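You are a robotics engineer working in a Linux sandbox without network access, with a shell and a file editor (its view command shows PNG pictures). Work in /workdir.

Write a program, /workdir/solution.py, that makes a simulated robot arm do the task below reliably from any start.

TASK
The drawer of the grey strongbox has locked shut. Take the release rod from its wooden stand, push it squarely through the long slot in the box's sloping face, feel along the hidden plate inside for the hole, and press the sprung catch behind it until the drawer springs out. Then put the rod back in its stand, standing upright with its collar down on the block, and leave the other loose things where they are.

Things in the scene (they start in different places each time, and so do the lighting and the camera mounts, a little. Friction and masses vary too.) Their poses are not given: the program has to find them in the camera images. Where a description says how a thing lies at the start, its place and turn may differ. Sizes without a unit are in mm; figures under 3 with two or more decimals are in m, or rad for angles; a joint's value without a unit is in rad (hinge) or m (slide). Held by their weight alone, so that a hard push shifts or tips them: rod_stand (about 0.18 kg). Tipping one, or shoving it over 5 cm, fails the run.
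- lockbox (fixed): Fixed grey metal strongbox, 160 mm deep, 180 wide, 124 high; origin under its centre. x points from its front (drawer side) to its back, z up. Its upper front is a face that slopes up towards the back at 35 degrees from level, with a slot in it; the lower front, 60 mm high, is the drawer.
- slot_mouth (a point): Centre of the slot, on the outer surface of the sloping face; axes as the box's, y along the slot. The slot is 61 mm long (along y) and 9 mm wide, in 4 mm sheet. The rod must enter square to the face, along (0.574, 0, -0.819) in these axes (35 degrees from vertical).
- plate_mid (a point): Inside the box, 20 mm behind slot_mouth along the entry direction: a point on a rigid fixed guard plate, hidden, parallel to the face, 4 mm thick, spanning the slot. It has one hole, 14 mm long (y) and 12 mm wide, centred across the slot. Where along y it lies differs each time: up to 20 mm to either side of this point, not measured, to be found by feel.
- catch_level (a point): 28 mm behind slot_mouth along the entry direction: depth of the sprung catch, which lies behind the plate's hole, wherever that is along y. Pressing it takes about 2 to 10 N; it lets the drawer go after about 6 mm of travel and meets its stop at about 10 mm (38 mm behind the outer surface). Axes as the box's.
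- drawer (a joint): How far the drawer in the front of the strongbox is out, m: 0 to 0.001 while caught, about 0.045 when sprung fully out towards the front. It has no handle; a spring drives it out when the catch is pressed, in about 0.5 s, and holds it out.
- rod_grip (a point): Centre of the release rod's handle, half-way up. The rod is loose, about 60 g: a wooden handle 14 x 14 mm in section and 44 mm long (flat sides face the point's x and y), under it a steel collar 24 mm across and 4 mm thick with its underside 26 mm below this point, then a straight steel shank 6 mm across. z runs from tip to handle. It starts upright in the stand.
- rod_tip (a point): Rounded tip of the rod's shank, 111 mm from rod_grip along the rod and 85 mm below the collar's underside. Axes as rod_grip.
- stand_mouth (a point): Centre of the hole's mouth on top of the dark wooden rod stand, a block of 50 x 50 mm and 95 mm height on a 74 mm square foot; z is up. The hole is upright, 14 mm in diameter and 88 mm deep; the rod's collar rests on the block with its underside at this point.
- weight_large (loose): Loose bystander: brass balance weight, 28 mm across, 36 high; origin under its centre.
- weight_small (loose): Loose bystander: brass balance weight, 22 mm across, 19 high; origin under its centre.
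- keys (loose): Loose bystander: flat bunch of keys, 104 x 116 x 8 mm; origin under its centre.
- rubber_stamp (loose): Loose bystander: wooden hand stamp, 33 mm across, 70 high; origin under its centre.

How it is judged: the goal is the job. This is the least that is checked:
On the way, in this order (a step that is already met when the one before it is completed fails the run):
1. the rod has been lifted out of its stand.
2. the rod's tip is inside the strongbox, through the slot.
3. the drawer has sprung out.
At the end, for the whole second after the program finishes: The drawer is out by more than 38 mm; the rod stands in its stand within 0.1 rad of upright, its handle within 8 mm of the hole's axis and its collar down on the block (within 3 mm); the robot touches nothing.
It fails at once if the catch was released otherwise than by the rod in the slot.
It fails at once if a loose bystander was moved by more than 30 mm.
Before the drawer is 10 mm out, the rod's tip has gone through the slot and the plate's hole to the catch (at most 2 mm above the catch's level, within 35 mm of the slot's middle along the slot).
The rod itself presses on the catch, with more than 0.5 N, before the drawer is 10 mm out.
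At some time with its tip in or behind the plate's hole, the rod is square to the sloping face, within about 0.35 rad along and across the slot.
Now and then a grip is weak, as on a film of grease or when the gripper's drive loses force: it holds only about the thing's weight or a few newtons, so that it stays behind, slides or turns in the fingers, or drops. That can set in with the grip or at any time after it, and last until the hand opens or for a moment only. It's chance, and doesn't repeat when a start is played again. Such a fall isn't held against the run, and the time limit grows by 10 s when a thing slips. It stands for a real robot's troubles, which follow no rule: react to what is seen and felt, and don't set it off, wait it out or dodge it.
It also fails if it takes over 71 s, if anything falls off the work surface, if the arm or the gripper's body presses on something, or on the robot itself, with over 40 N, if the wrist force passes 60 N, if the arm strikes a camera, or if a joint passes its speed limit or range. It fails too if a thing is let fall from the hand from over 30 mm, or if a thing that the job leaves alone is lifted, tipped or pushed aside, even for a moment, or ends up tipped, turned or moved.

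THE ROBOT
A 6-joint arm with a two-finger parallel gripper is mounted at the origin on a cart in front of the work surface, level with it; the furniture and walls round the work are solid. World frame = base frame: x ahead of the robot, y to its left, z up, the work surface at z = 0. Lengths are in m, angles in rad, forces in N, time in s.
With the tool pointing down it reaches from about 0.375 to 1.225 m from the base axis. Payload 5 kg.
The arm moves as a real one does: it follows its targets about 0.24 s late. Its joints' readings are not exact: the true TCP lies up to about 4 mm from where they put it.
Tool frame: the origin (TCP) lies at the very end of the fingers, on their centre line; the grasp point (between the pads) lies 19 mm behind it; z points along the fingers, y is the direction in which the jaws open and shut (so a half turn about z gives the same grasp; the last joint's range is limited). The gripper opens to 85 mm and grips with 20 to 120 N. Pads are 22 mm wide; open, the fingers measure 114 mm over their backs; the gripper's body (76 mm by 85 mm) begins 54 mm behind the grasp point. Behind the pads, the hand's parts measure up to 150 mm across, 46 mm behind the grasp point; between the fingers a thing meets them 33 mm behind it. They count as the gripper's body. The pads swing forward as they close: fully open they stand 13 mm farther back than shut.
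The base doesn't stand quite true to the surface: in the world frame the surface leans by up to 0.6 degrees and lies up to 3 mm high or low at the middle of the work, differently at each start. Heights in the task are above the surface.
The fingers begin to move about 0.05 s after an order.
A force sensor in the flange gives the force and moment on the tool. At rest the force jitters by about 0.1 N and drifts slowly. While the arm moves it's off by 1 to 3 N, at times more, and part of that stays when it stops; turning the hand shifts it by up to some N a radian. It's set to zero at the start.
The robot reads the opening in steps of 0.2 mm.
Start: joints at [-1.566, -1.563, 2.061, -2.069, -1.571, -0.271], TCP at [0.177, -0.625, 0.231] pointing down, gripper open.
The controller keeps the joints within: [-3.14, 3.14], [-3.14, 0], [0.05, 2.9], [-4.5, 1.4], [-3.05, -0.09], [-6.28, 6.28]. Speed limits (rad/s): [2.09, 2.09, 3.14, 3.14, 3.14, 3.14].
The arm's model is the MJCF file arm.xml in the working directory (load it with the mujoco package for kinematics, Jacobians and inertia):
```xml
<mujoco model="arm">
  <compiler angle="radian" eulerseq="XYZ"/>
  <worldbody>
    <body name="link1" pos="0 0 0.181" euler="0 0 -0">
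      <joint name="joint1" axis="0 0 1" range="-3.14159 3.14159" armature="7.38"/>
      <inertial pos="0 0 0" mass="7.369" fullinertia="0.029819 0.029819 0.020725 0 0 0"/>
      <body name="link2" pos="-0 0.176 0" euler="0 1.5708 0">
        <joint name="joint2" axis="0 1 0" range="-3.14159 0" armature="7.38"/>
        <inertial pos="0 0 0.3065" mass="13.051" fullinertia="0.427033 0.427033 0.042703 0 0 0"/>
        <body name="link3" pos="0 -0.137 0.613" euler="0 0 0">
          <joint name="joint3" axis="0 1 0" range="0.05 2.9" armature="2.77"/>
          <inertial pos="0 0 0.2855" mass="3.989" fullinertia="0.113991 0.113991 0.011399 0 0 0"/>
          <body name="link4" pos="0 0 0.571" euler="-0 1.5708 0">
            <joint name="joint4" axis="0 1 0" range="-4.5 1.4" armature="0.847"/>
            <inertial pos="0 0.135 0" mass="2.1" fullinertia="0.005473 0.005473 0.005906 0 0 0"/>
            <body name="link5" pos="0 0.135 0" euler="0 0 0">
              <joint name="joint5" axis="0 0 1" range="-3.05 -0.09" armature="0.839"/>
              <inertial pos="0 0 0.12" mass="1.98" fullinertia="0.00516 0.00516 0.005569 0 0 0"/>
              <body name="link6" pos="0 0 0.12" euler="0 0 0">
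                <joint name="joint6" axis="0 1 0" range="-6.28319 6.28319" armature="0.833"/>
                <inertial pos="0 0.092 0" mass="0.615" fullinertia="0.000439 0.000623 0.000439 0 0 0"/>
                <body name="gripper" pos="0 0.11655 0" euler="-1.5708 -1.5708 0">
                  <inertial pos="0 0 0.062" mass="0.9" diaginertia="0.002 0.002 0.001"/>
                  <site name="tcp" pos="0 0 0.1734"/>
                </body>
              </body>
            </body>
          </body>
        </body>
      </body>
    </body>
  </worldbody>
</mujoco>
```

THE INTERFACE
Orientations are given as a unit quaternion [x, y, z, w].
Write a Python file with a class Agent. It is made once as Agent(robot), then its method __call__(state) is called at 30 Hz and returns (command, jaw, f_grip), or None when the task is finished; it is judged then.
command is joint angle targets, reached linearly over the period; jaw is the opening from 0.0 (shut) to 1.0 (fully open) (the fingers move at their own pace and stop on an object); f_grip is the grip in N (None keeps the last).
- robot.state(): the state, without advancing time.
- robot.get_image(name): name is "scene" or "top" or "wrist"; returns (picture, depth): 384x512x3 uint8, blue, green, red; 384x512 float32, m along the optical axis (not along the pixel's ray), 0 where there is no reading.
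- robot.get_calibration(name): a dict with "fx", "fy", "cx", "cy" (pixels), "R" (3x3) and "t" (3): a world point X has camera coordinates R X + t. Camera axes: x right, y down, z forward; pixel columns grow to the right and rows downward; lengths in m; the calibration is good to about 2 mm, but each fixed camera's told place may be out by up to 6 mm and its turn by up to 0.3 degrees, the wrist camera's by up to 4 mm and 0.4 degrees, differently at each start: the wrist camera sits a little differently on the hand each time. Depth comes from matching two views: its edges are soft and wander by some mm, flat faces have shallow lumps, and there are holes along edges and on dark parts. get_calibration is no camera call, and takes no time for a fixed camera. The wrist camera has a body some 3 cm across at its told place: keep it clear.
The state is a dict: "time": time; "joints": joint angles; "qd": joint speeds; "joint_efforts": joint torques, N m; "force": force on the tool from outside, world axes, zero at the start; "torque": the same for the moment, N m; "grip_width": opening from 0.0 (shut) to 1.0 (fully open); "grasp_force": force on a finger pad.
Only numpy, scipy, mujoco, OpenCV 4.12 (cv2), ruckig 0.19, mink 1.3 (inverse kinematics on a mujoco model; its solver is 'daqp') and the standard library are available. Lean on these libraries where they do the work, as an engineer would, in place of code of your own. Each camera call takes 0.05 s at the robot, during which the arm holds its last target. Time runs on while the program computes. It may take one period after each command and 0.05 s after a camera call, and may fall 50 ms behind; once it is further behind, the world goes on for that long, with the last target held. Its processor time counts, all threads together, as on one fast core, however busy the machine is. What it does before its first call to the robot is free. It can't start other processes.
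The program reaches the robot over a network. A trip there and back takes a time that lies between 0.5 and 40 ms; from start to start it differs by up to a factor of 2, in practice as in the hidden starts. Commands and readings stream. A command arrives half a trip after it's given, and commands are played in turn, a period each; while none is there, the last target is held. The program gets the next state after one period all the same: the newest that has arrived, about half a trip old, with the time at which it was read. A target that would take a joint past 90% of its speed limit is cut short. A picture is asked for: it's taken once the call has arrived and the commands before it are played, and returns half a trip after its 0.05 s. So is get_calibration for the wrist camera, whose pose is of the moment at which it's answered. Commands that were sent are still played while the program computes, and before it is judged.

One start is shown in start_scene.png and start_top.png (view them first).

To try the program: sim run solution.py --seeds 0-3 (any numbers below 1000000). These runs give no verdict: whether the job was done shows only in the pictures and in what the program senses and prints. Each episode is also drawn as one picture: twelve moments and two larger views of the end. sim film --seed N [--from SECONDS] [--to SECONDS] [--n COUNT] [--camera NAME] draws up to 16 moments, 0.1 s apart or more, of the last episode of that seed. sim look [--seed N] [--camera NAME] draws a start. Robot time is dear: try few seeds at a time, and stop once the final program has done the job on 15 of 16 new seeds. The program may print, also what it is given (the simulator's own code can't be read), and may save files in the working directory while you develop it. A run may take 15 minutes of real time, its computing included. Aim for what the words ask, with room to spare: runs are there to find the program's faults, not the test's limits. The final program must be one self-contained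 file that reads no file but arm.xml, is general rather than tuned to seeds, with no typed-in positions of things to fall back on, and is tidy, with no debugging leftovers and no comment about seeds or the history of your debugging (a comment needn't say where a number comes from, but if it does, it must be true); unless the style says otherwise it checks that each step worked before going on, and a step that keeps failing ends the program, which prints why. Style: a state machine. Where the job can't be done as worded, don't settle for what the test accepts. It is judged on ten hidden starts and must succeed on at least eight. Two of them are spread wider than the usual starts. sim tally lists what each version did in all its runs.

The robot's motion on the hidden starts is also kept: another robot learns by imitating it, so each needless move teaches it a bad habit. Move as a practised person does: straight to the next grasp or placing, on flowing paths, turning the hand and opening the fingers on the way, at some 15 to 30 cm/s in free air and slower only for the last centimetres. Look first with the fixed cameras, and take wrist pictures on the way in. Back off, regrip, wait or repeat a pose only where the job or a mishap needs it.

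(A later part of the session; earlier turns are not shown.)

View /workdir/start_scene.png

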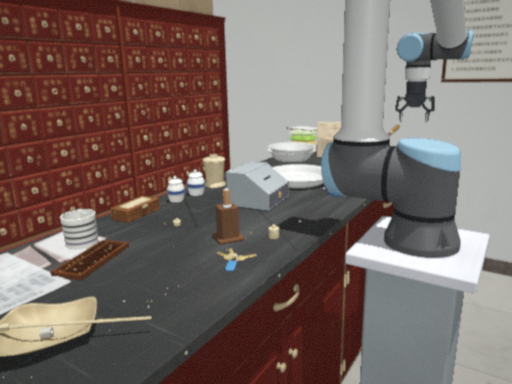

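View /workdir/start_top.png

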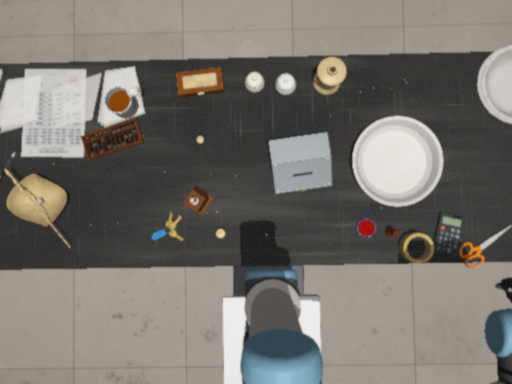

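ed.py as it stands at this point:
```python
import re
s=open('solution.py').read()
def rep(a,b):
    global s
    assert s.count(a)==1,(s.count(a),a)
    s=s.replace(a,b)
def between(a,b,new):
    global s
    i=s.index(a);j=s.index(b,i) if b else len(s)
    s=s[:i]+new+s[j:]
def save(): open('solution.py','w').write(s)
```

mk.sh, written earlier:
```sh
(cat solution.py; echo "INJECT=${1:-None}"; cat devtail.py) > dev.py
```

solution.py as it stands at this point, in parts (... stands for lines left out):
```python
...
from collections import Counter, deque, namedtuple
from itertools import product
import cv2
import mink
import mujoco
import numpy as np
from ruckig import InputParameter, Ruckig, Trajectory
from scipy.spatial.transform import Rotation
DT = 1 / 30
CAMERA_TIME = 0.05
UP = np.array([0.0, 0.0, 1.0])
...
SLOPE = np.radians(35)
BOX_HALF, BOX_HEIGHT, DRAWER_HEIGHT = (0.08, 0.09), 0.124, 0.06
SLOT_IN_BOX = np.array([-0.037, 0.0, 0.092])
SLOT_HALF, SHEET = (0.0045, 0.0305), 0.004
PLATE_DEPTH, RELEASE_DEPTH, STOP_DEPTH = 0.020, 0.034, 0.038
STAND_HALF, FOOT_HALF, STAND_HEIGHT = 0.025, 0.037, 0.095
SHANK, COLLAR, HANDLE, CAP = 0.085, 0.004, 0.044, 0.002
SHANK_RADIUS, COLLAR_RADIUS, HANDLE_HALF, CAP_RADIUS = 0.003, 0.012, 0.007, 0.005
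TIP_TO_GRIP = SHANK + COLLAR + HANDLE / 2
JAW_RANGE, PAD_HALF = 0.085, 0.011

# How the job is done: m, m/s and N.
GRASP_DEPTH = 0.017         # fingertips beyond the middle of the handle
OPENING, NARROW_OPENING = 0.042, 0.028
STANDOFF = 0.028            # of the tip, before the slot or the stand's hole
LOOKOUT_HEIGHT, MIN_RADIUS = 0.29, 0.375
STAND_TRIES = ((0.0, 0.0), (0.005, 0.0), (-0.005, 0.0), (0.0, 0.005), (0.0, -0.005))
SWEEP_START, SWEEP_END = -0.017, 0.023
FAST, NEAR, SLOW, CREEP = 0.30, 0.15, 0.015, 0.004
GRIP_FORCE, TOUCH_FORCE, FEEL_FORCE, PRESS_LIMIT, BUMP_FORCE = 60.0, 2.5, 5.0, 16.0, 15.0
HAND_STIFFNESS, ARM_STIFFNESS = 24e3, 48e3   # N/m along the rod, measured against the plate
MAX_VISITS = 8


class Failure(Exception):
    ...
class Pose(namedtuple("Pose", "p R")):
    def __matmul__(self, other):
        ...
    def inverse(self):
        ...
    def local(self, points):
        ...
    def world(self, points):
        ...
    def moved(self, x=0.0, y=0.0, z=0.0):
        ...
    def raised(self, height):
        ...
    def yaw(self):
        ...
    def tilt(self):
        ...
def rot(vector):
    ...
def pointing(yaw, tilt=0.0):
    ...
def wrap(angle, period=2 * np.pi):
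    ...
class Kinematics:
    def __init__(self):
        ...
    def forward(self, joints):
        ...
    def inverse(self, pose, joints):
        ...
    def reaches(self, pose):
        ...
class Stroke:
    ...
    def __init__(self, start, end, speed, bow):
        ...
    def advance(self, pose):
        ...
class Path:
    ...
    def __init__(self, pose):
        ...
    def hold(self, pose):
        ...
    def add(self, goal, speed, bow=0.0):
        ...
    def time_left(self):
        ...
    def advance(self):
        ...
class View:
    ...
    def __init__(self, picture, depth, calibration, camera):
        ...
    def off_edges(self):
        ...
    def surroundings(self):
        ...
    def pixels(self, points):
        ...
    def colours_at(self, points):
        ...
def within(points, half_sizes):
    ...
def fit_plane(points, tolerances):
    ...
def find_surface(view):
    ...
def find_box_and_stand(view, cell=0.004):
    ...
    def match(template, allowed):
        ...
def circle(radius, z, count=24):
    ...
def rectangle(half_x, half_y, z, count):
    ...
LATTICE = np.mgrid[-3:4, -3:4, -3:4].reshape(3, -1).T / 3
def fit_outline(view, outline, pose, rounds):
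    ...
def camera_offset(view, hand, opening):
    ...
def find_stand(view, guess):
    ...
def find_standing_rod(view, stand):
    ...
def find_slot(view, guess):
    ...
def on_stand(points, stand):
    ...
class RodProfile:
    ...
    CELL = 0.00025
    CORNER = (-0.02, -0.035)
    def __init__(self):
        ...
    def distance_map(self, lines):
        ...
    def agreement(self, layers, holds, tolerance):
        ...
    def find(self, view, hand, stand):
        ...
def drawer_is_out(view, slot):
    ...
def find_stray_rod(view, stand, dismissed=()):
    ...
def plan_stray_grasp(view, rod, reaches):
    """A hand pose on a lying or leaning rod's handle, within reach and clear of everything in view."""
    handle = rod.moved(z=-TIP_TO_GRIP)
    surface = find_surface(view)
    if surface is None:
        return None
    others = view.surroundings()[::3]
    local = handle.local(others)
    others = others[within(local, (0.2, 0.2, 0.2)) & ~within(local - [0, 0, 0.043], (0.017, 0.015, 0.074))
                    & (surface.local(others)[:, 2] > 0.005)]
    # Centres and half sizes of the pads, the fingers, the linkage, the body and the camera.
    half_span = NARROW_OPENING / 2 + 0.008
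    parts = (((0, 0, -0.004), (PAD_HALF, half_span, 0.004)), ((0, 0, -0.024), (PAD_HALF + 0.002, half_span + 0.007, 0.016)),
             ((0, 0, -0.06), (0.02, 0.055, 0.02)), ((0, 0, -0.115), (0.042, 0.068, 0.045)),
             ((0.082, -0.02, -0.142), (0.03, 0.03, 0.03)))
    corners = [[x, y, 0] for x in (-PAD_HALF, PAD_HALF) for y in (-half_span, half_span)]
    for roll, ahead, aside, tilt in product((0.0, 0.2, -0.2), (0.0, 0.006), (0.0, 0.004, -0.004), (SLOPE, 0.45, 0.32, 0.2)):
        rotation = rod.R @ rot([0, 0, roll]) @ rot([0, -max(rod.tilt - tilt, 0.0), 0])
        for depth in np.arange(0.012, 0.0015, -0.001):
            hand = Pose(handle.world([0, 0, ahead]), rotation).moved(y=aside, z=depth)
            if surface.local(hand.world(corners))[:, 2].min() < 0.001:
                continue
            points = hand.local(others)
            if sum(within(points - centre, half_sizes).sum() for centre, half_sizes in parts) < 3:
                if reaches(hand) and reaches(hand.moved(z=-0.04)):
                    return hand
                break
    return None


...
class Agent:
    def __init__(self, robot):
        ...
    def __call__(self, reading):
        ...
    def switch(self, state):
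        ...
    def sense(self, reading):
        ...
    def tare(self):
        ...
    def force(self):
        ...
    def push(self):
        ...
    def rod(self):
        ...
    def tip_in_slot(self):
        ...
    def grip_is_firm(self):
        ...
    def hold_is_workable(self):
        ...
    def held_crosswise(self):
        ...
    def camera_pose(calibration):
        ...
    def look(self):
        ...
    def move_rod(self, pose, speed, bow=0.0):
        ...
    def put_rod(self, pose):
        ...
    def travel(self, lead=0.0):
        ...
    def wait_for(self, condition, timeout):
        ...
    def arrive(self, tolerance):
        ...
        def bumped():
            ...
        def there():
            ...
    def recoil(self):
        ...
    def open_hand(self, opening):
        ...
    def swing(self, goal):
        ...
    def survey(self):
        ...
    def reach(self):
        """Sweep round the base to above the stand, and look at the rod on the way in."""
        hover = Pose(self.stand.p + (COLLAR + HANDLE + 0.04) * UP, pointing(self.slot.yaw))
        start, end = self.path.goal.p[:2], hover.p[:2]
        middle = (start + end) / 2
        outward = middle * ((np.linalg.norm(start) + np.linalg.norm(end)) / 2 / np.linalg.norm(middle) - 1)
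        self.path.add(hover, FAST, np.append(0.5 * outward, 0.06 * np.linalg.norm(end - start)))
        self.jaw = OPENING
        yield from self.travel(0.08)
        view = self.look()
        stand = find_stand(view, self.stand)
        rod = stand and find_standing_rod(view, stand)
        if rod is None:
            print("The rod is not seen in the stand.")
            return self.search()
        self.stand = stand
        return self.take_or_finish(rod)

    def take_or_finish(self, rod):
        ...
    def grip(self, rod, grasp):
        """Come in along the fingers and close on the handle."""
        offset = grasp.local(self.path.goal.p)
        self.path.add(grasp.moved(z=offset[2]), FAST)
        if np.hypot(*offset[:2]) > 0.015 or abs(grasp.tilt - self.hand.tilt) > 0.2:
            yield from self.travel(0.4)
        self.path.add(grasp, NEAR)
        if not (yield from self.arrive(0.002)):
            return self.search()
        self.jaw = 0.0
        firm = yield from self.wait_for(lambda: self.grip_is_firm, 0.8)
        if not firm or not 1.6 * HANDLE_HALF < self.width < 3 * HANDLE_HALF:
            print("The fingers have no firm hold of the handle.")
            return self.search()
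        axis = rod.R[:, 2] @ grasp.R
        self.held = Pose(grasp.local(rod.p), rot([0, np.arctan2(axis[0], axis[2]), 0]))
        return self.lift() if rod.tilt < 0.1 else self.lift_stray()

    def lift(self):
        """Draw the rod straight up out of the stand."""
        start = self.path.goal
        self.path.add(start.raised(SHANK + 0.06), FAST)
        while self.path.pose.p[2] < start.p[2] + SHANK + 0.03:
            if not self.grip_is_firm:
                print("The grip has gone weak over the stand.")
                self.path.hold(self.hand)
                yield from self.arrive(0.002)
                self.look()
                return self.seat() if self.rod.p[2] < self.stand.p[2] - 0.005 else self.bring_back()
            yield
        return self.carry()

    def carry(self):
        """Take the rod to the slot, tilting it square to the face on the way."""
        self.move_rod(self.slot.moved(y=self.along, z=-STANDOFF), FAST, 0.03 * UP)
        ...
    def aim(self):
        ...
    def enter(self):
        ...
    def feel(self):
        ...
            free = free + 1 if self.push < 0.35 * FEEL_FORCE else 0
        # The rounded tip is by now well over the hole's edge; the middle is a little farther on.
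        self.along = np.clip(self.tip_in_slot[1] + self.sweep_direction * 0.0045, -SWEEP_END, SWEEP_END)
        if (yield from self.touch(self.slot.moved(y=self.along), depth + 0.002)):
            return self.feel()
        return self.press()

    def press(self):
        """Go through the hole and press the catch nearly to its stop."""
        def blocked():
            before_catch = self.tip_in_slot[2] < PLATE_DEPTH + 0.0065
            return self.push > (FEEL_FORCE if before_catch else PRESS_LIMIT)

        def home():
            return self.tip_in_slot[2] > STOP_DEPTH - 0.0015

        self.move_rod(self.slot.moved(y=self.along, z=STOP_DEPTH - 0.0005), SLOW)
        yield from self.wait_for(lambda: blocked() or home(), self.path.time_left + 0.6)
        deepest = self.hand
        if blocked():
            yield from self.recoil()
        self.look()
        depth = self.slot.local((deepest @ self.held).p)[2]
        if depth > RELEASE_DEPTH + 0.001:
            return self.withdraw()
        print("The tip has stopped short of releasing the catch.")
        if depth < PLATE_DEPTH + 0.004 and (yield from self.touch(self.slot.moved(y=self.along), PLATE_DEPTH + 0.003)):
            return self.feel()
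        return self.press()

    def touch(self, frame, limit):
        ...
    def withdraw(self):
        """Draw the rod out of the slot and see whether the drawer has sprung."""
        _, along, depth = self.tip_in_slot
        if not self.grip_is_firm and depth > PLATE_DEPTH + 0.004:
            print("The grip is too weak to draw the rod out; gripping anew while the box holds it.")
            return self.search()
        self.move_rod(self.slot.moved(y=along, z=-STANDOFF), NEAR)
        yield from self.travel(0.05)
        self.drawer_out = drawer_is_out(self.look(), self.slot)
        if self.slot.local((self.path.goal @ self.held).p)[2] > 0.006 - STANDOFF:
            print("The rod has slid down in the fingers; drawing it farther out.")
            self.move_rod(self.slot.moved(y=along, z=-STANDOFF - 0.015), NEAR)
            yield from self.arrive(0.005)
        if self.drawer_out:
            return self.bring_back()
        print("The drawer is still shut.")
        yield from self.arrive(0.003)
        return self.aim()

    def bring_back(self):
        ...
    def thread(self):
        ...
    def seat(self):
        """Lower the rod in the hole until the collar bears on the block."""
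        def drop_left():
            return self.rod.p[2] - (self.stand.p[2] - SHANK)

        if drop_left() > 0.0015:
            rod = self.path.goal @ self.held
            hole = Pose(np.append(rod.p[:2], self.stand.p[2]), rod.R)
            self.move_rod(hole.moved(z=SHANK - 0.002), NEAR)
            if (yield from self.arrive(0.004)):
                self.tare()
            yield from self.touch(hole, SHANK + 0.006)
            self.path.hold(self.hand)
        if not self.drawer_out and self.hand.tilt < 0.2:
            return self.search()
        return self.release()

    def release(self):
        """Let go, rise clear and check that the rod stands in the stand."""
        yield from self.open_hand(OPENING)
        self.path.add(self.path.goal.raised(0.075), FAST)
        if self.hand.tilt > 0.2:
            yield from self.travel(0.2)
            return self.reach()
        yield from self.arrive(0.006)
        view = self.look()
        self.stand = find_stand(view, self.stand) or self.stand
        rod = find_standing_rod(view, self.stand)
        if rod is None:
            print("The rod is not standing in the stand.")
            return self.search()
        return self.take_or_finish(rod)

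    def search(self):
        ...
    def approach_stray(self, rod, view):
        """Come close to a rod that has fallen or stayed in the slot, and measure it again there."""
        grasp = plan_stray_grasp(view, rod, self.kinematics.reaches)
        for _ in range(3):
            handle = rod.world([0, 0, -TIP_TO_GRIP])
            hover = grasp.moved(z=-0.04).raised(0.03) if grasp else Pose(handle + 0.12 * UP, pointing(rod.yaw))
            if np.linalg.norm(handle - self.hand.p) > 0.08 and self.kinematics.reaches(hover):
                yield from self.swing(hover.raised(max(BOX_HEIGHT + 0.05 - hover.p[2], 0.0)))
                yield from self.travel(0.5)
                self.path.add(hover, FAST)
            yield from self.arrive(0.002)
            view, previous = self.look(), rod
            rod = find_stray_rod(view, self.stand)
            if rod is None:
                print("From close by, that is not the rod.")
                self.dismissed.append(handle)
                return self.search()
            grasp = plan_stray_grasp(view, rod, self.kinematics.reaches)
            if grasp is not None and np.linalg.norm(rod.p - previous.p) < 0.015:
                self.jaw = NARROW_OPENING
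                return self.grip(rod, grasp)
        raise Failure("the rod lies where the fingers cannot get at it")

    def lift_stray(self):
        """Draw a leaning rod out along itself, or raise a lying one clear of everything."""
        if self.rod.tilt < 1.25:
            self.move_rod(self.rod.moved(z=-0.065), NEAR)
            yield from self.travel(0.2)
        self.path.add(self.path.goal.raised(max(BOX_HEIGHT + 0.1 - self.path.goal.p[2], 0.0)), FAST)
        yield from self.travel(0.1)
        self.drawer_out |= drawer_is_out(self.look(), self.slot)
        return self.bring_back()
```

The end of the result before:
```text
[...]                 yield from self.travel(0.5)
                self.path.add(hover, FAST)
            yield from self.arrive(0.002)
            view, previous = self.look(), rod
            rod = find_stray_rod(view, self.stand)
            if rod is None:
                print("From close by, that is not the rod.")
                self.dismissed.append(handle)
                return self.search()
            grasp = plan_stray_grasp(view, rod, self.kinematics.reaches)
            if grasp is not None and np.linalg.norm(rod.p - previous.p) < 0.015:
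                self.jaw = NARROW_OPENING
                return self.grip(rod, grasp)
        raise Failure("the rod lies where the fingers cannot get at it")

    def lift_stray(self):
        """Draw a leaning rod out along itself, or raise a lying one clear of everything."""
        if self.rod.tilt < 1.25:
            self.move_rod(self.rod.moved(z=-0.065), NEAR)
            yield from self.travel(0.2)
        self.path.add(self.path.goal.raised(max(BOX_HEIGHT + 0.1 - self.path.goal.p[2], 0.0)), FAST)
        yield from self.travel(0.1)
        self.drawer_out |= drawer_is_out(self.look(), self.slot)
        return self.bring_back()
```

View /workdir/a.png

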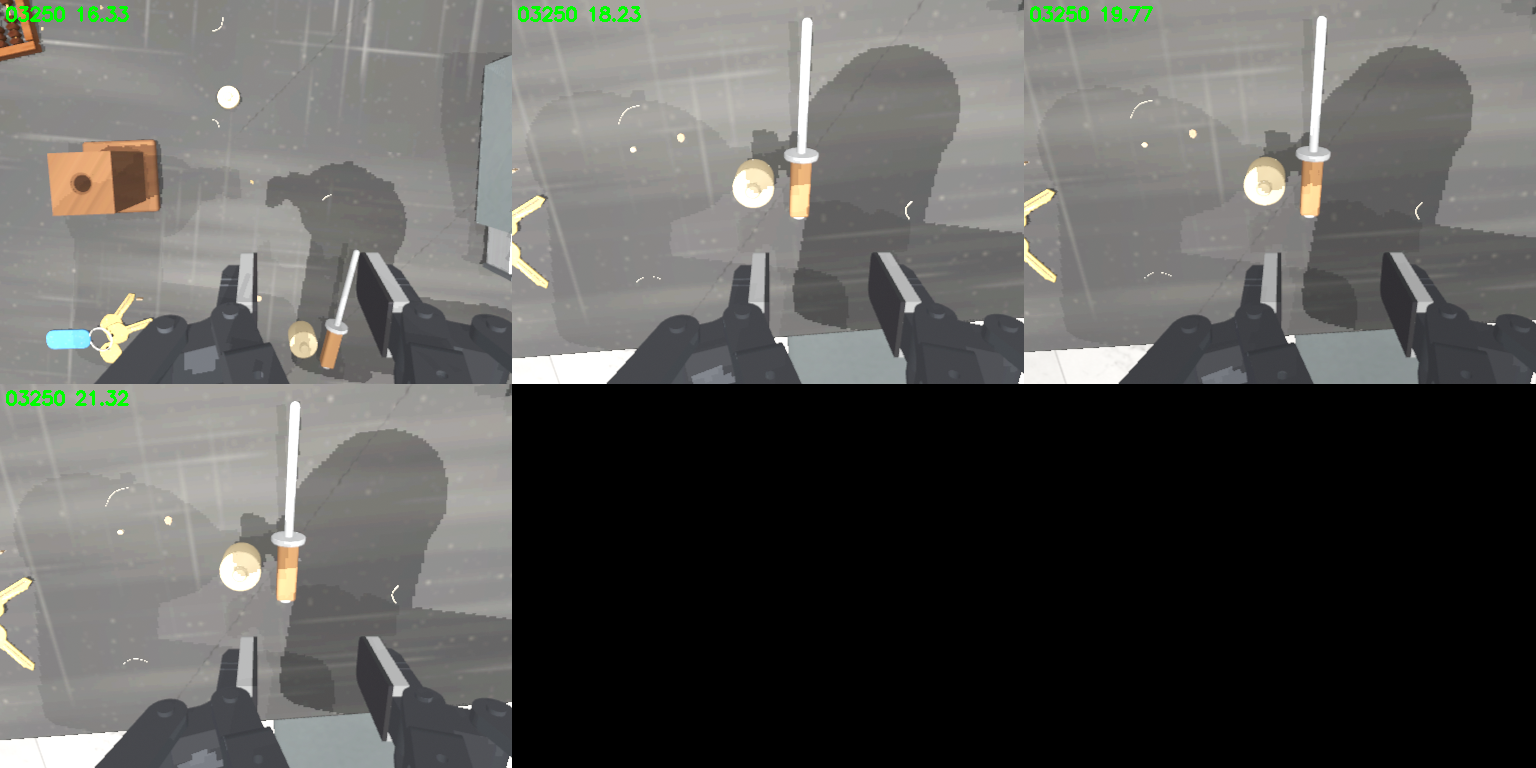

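```bash
cd /workdir; cat > e8.py <<'E'
from ed import *
between("LOOKOUT_HEIGHT, MIN","FAST, NEAR",'''SWEEP_START, SWEEP_END = -0.017, 0.023      # along the slot, from its middle
LOOKOUT_HEIGHT, MIN_RADIUS = 0.29, 0.375    # of the hand, when looking for a lost rod
STAND_TRIES = ((0.0, 0.0), (0.005, 0.0), (-0.005, 0.0), (0.0, 0.005), (0.0, -0.005))
SLIGHT_LEAN = 0.25          # of the hand, that its open fingers can lose round a standing handle
''')
rep("# How the job is done: m, m/s and N.","# How the job is done: m, rad, m/s and N.")
rep("abs(grasp.tilt - self.hand.tilt) > 0.2","abs(grasp.tilt - self.hand.tilt) > SLIGHT_LEAN")
rep("self.hand.tilt < 0.2:\n            return self.search()","self.hand.tilt < SLIGHT_LEAN:\n            return self.search()  # opens, finds the rod between the fingers and grips anew")
rep("self.hand.tilt > 0.2:","self.hand.tilt > SLIGHT_LEAN:")
rep('''    def press(self):
        """Go through the hole and press the catch nearly to its stop."""
        def blocked():
''','''    def press(self, seen_in_hole=False):
        """Go through the hole and press the catch nearly to its stop."""
        def blocked():
            if seen_in_hole:
                return self.push > 1.3 * PRESS_LIMIT
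''')
rep('''        if depth < PLATE_DEPTH + 0.004 and (yield from''','''        if depth > PLATE_DEPTH + 0.004:
            return self.press(seen_in_hole=True)
        if (yield from''')
rep("yield from self.travel(0.05)","yield from self.travel(0.1)")
rep('''            self.path.hold(self.hand)
        if not self.drawer_out''','''            self.path.hold(self.hand)
        if drop_left() > 0.008:
            yield
            self.look()  # the rod may only have slid down in the fingers
        if drop_left() > 0.008:
            print("The rod has stuck on its way into the stand.")
            self.path.add(self.hand.raised(SHANK + STANDOFF - drop_left()), NEAR)
            yield from self.arrive(0.002)
            return self.thread()
        if not self.drawer_out''')
rep('''            view = self.look()
            rod = find_standing_rod''','''            view = self.look()
            self.stand = find_stand(view, self.stand) or self.stand
            rod = find_standing_rod''')
rep('''            if np.linalg.norm(handle - self.hand.p) > 0.08 and self.kinematics.reaches(hover):
''','''            close = np.linalg.norm(handle - self.hand.p) < 0.08 or np.linalg.norm(hover.p - self.hand.p) < 0.02
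            if not close and self.kinematics.reaches(hover):
''')
rep("        others = view","        others = view") if False else None
save()
E
python e8.py; python -c "import solution"; md5sum solution.py; sim run solution.py --seeds 1000-1007
```

```text
5ba88fb3f140856179769b07a443a9e1  solution.py
seed 1000: ran (24.63 s, 0.17 s of it while the program computed)
  peaks (forces smoothed over 0.04 s; joint_speed as a share of its limit): {'wrist_N': 9.51, 'joint_speed': 0.54}
  printed:
    Done: the drawer is out and the rod is back in its stand.
seed 1001: ran (24.24 s, 0.23 s of it while the program computed)
  peaks (forces smoothed over 0.04 s; joint_speed as a share of its limit): {'wrist_N': 9.95, 'joint_speed': 0.6}
  printed:
    Done: the drawer is out and the rod is back in its stand.
seed 1002: ran (21.73 s, 0.15 s of it while the program computed)
  peaks (forces smoothed over 0.04 s; joint_speed as a share of its limit): {'wrist_N': 9.8, 'joint_speed': 0.41}
  printed:
    Done: the drawer is out and the rod is back in its stand.
seed 1003: ran (24.27 s, 0.28 s of it while the program computed)
  peaks (forces smoothed over 0.04 s; joint_speed as a share of its limit): {'wrist_N': 11.27, 'joint_speed': 0.57}
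  printed:
    Done: the drawer is out and the rod is back in its stand.
seed 1004: ran (21.94 s, 0.16 s of it while the program computed)
  peaks (forces smoothed over 0.04 s; joint_speed as a share of its limit): {'wrist_N': 8.13, 'joint_speed': 0.33}
  printed:
    Done: the drawer is out and the rod is back in its stand.
seed 1005: ran (21.41 s, 0.19 s of it while the program computed)
  peaks (forces smoothed over 0.04 s; joint_speed as a share of its limit): {'wrist_N': 7.45, 'joint_speed': 0.42}
  printed:
    Done: the drawer is out and the rod is back in its stand.
seed 1006: ran (24.09 s, 0.2 s of it while the program computed)
  peaks (forces smoothed over 0.04 s; joint_speed as a share of its limit): {'wrist_N': 10.54, 'joint_speed': 0.36}
  printed:
    Done: the drawer is out and the rod is back in its stand.
seed 1007: ran (20.5 s, 0.17 s of it while the program computed)
  peaks (forces smoothed over 0.04 s; joint_speed as a share of its limit): {'wrist_N': 7.2, 'joint_speed': 0.48}
  printed:
    Done: the drawer is out and the rod is back in its stand.
seed 1000 drawn, picture: /workdir/pics/film_57_1000.png
seed 1001 drawn, picture: /workdir/pics/film_57_1001.png
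seed 1002 drawn, picture: /workdir/pics/film_57_1002.png
seed 1003 drawn, picture: /workdir/pics/film_57_1003.png
seed 1004 drawn, picture: /workdir/pics/film_57_1004.png
seed 1005 drawn, picture: /workdir/pics/film_57_1005.png
seed 1006 drawn, picture: /workdir/pics/film_57_1006.png
seed 1007 drawn, picture: /workdir/pics/film_57_1007.png
8 run
```

```bash
cd /workdir; sim run solution.py --seeds 1008-1015 | grep -v drawn; python - <<'E'
import cv2,glob,numpy as np
for n,r in (('a',range(1000,1008)),('b',range(1008,1016))):
    l=[cv2.resize(cv2.imread(glob.glob(f'pics/film_*_{s}.png')[0])[675:],None,fx=.8,fy=.8,interpolation=cv2.INTER_AREA) for s in r]
    cv2.imwrite(n+'.png',np.vstack([np.hstack(l[i:i+2]) for i in range(0,8,2)]))
E
```

View /workdir/a.png

View /workdir/b.png

```text
seed 1008: ran (21.21 s, 0.26 s of it while the program computed)
  peaks (forces smoothed over 0.04 s; joint_speed as a share of its limit): {'wrist_N': 8.12, 'joint_speed': 0.38}
  printed:
    Done: the drawer is out and the rod is back in its stand.
seed 1009: ran (22.22 s, 0.21 s of it while the program computed)
  peaks (forces smoothed over 0.04 s; joint_speed as a share of its limit): {'wrist_N': 10.29, 'joint_speed': 0.38}
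  printed:
    Done: the drawer is out and the rod is back in its stand.
seed 1010: ran (22.36 s, 0.28 s of it while the program computed)
  peaks (forces smoothed over 0.04 s; joint_speed as a share of its limit): {'wrist_N': 7.86, 'joint_speed': 0.39}
  printed:
    The grip has gone weak over the stand.
    Done: the drawer is out and the rod is back in its stand.
seed 1011: ran (23.87 s, 0.29 s of it while the program computed)
  peaks (forces smoothed over 0.04 s; joint_speed as a share of its limit): {'wrist_N': 10.06, 'joint_speed': 0.46}
  printed:
    Done: the drawer is out and the rod is back in its stand.
seed 1012: ran (22.11 s, 0.19 s of it while the program computed)
  peaks (forces smoothed over 0.04 s; joint_speed as a share of its limit): {'wrist_N': 11.92, 'joint_speed': 0.37}
  printed:
    Done: the drawer is out and the rod is back in its stand.
seed 1013: ran (23.84 s, 0.21 s of it while the program computed)
  peaks (forces smoothed over 0.04 s; joint_speed as a share of its limit): {'wrist_N': 11.79, 'joint_speed': 0.4}
  printed:
    Done: the drawer is out and the rod is back in its stand.
seed 1014: ran (22.94 s, 0.29 s of it while the program computed)
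  peaks (forces smoothed over 0.04 s; joint_speed as a share of its limit): {'wrist_N': 13.15, 'joint_speed': 0.49}
  printed:
    Done: the drawer is out and the rod is back in its stand.
seed 1015: ran (23.6 s, 0.21 s of it while the program computed)
  peaks (forces smoothed over 0.04 s; joint_speed as a share of its limit): {'wrist_N': 6.64, 'joint_speed': 0.37}
  printed:
    Done: the drawer is out and the rod is back in its stand.
8 run
```

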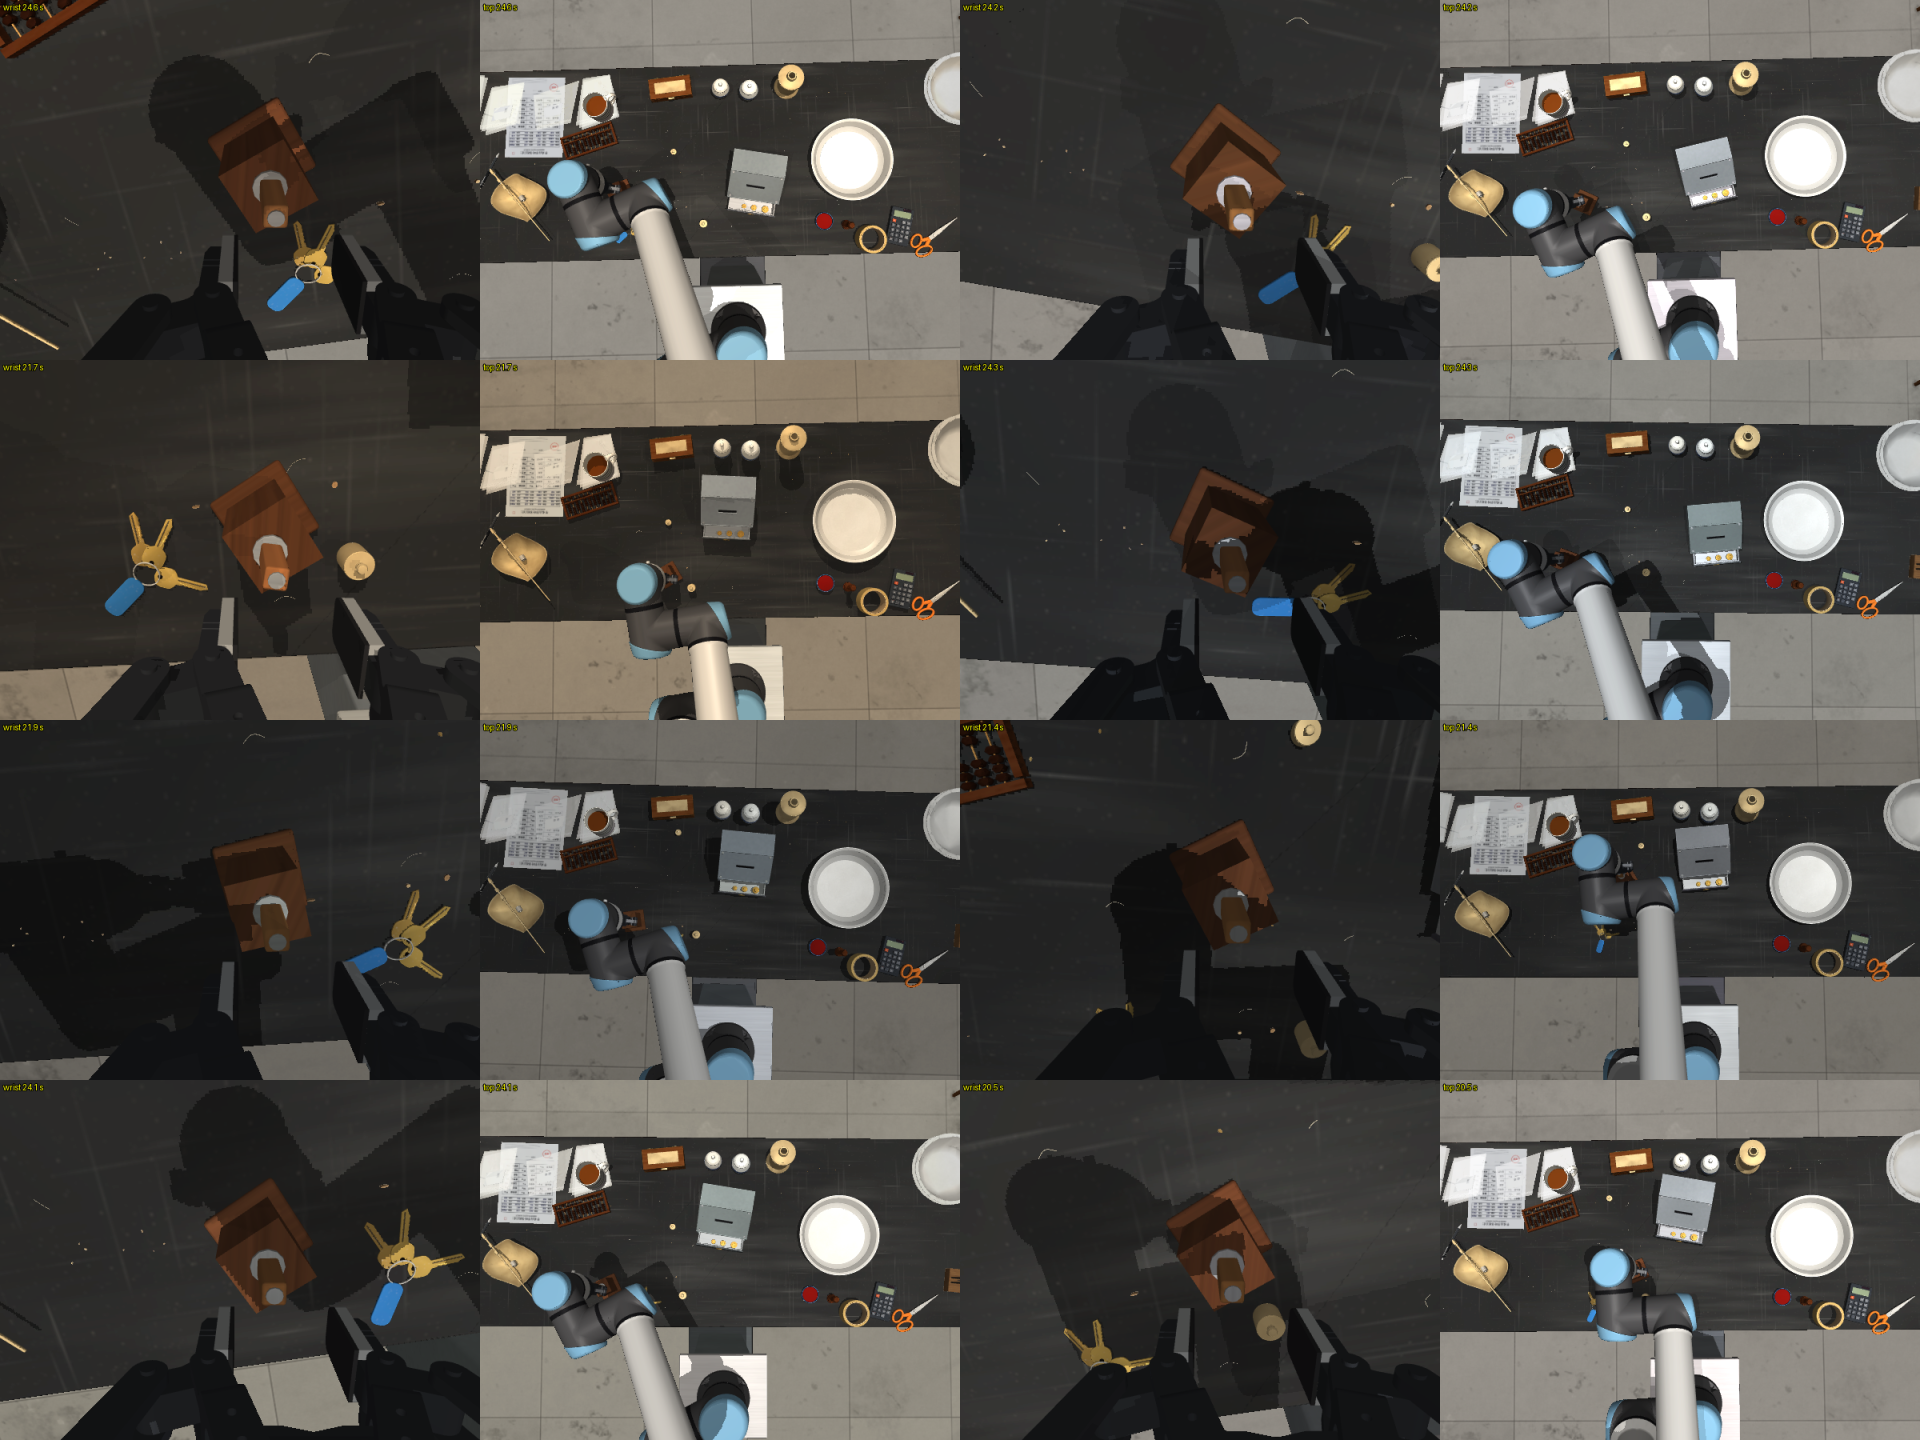

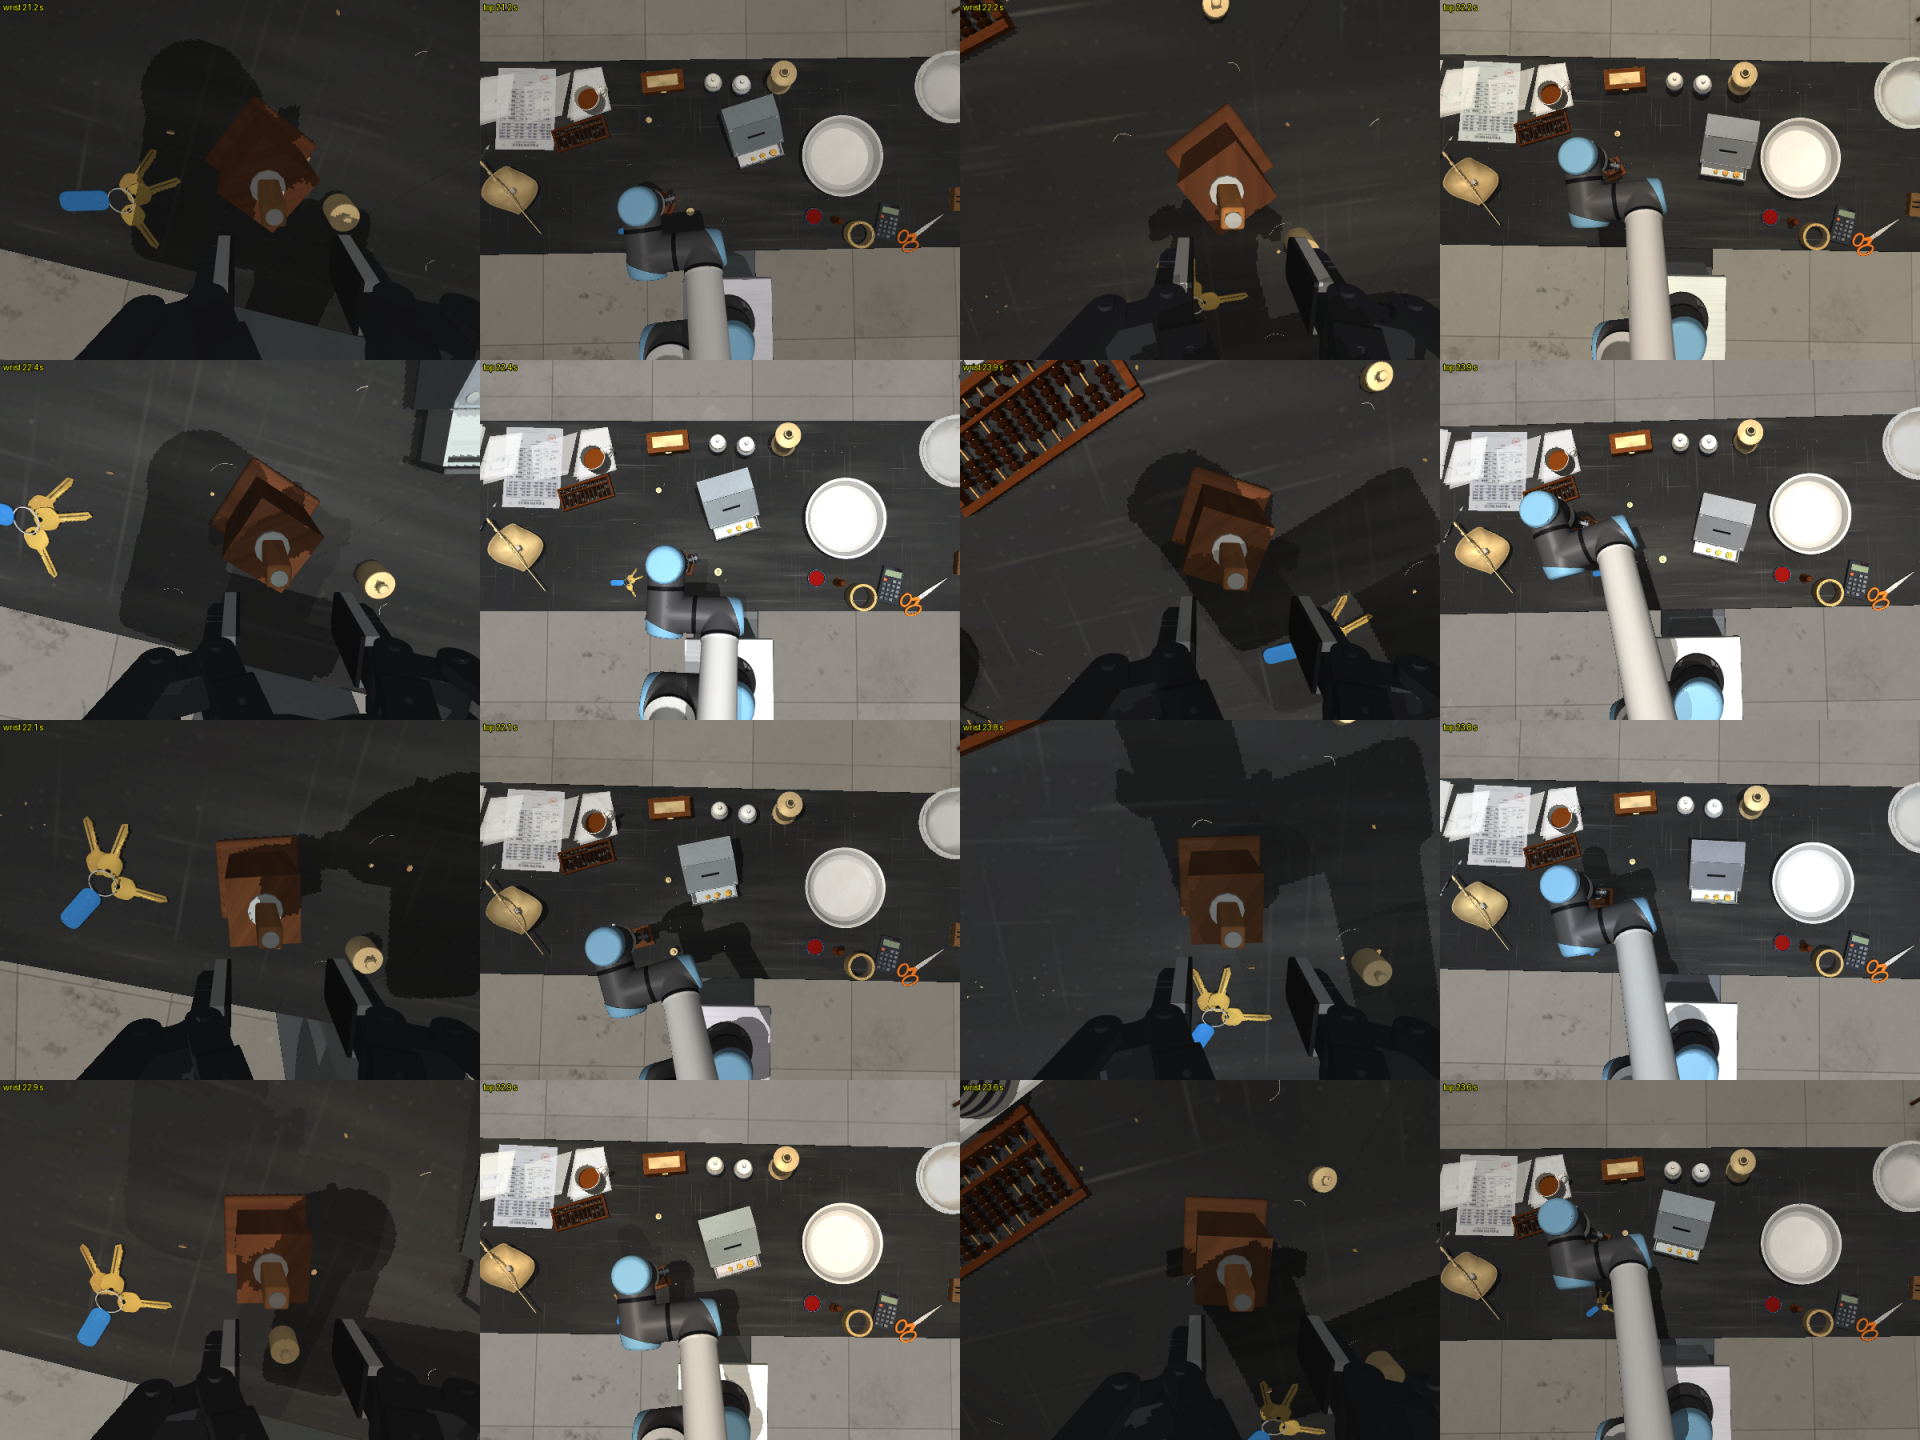

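```bash
cd /workdir; sim tally | tail -8; rm -rf data __pycache__ a.png b.png c.png d.png e[1-8].py ed.py t[1-4].py tr.py pv.py v.py v[2-6].py vis.py lib.py base.py coarse.py grab.py probe[12].py dev.py devtail.py mk.sh; md5sum solution.py; grep -n -i -e seed -e pickle -e 'open(' solution.py; ls
```

```text
version 5, dev.py: 6 runs, on seeds 3-8; peak wrist force 12 N, highest fall 0 mm, largest shift of a thing to be left alone 0 mm
version 6, dev.py: 4 runs, on seeds 20-23; peak wrist force 34 N, highest fall 105 mm, largest shift of a thing to be left alone 1 mm
version 7, dev.py: 4 runs, on seeds 22-25; peak wrist force 12 N, highest fall 662 mm, largest shift of a thing to be left alone 0 mm
version 8, dev.py: 1 runs, on seeds 22; peak wrist force 10 N, highest fall 116 mm, largest shift of a thing to be left alone 0 mm
version 9, dev.py: 5 runs, on seeds 30-34; peak wrist force 15 N, highest fall 58 mm, largest shift of a thing to be left alone 0 mm
version 10, dev.py: 2 runs, on seeds 22-23; peak wrist force 12 N, highest fall 88 mm, largest shift of a thing to be left alone 0 mm
version 11, dev.py: 4 runs, on seeds 3,6,8,31; peak wrist force 11 N, highest fall 4 mm, largest shift of a thing to be left alone 0 mm
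version 12, solution.py as it stands: 16 runs, on seeds 1000-1015; peak wrist force 13 N, highest fall 0 mm, largest shift of a thing to be left alone 0 mm
5ba88fb3f140856179769b07a443a9e1  solution.py
arm.xml
pics
solution.py
start_scene.png
start_top.png
```

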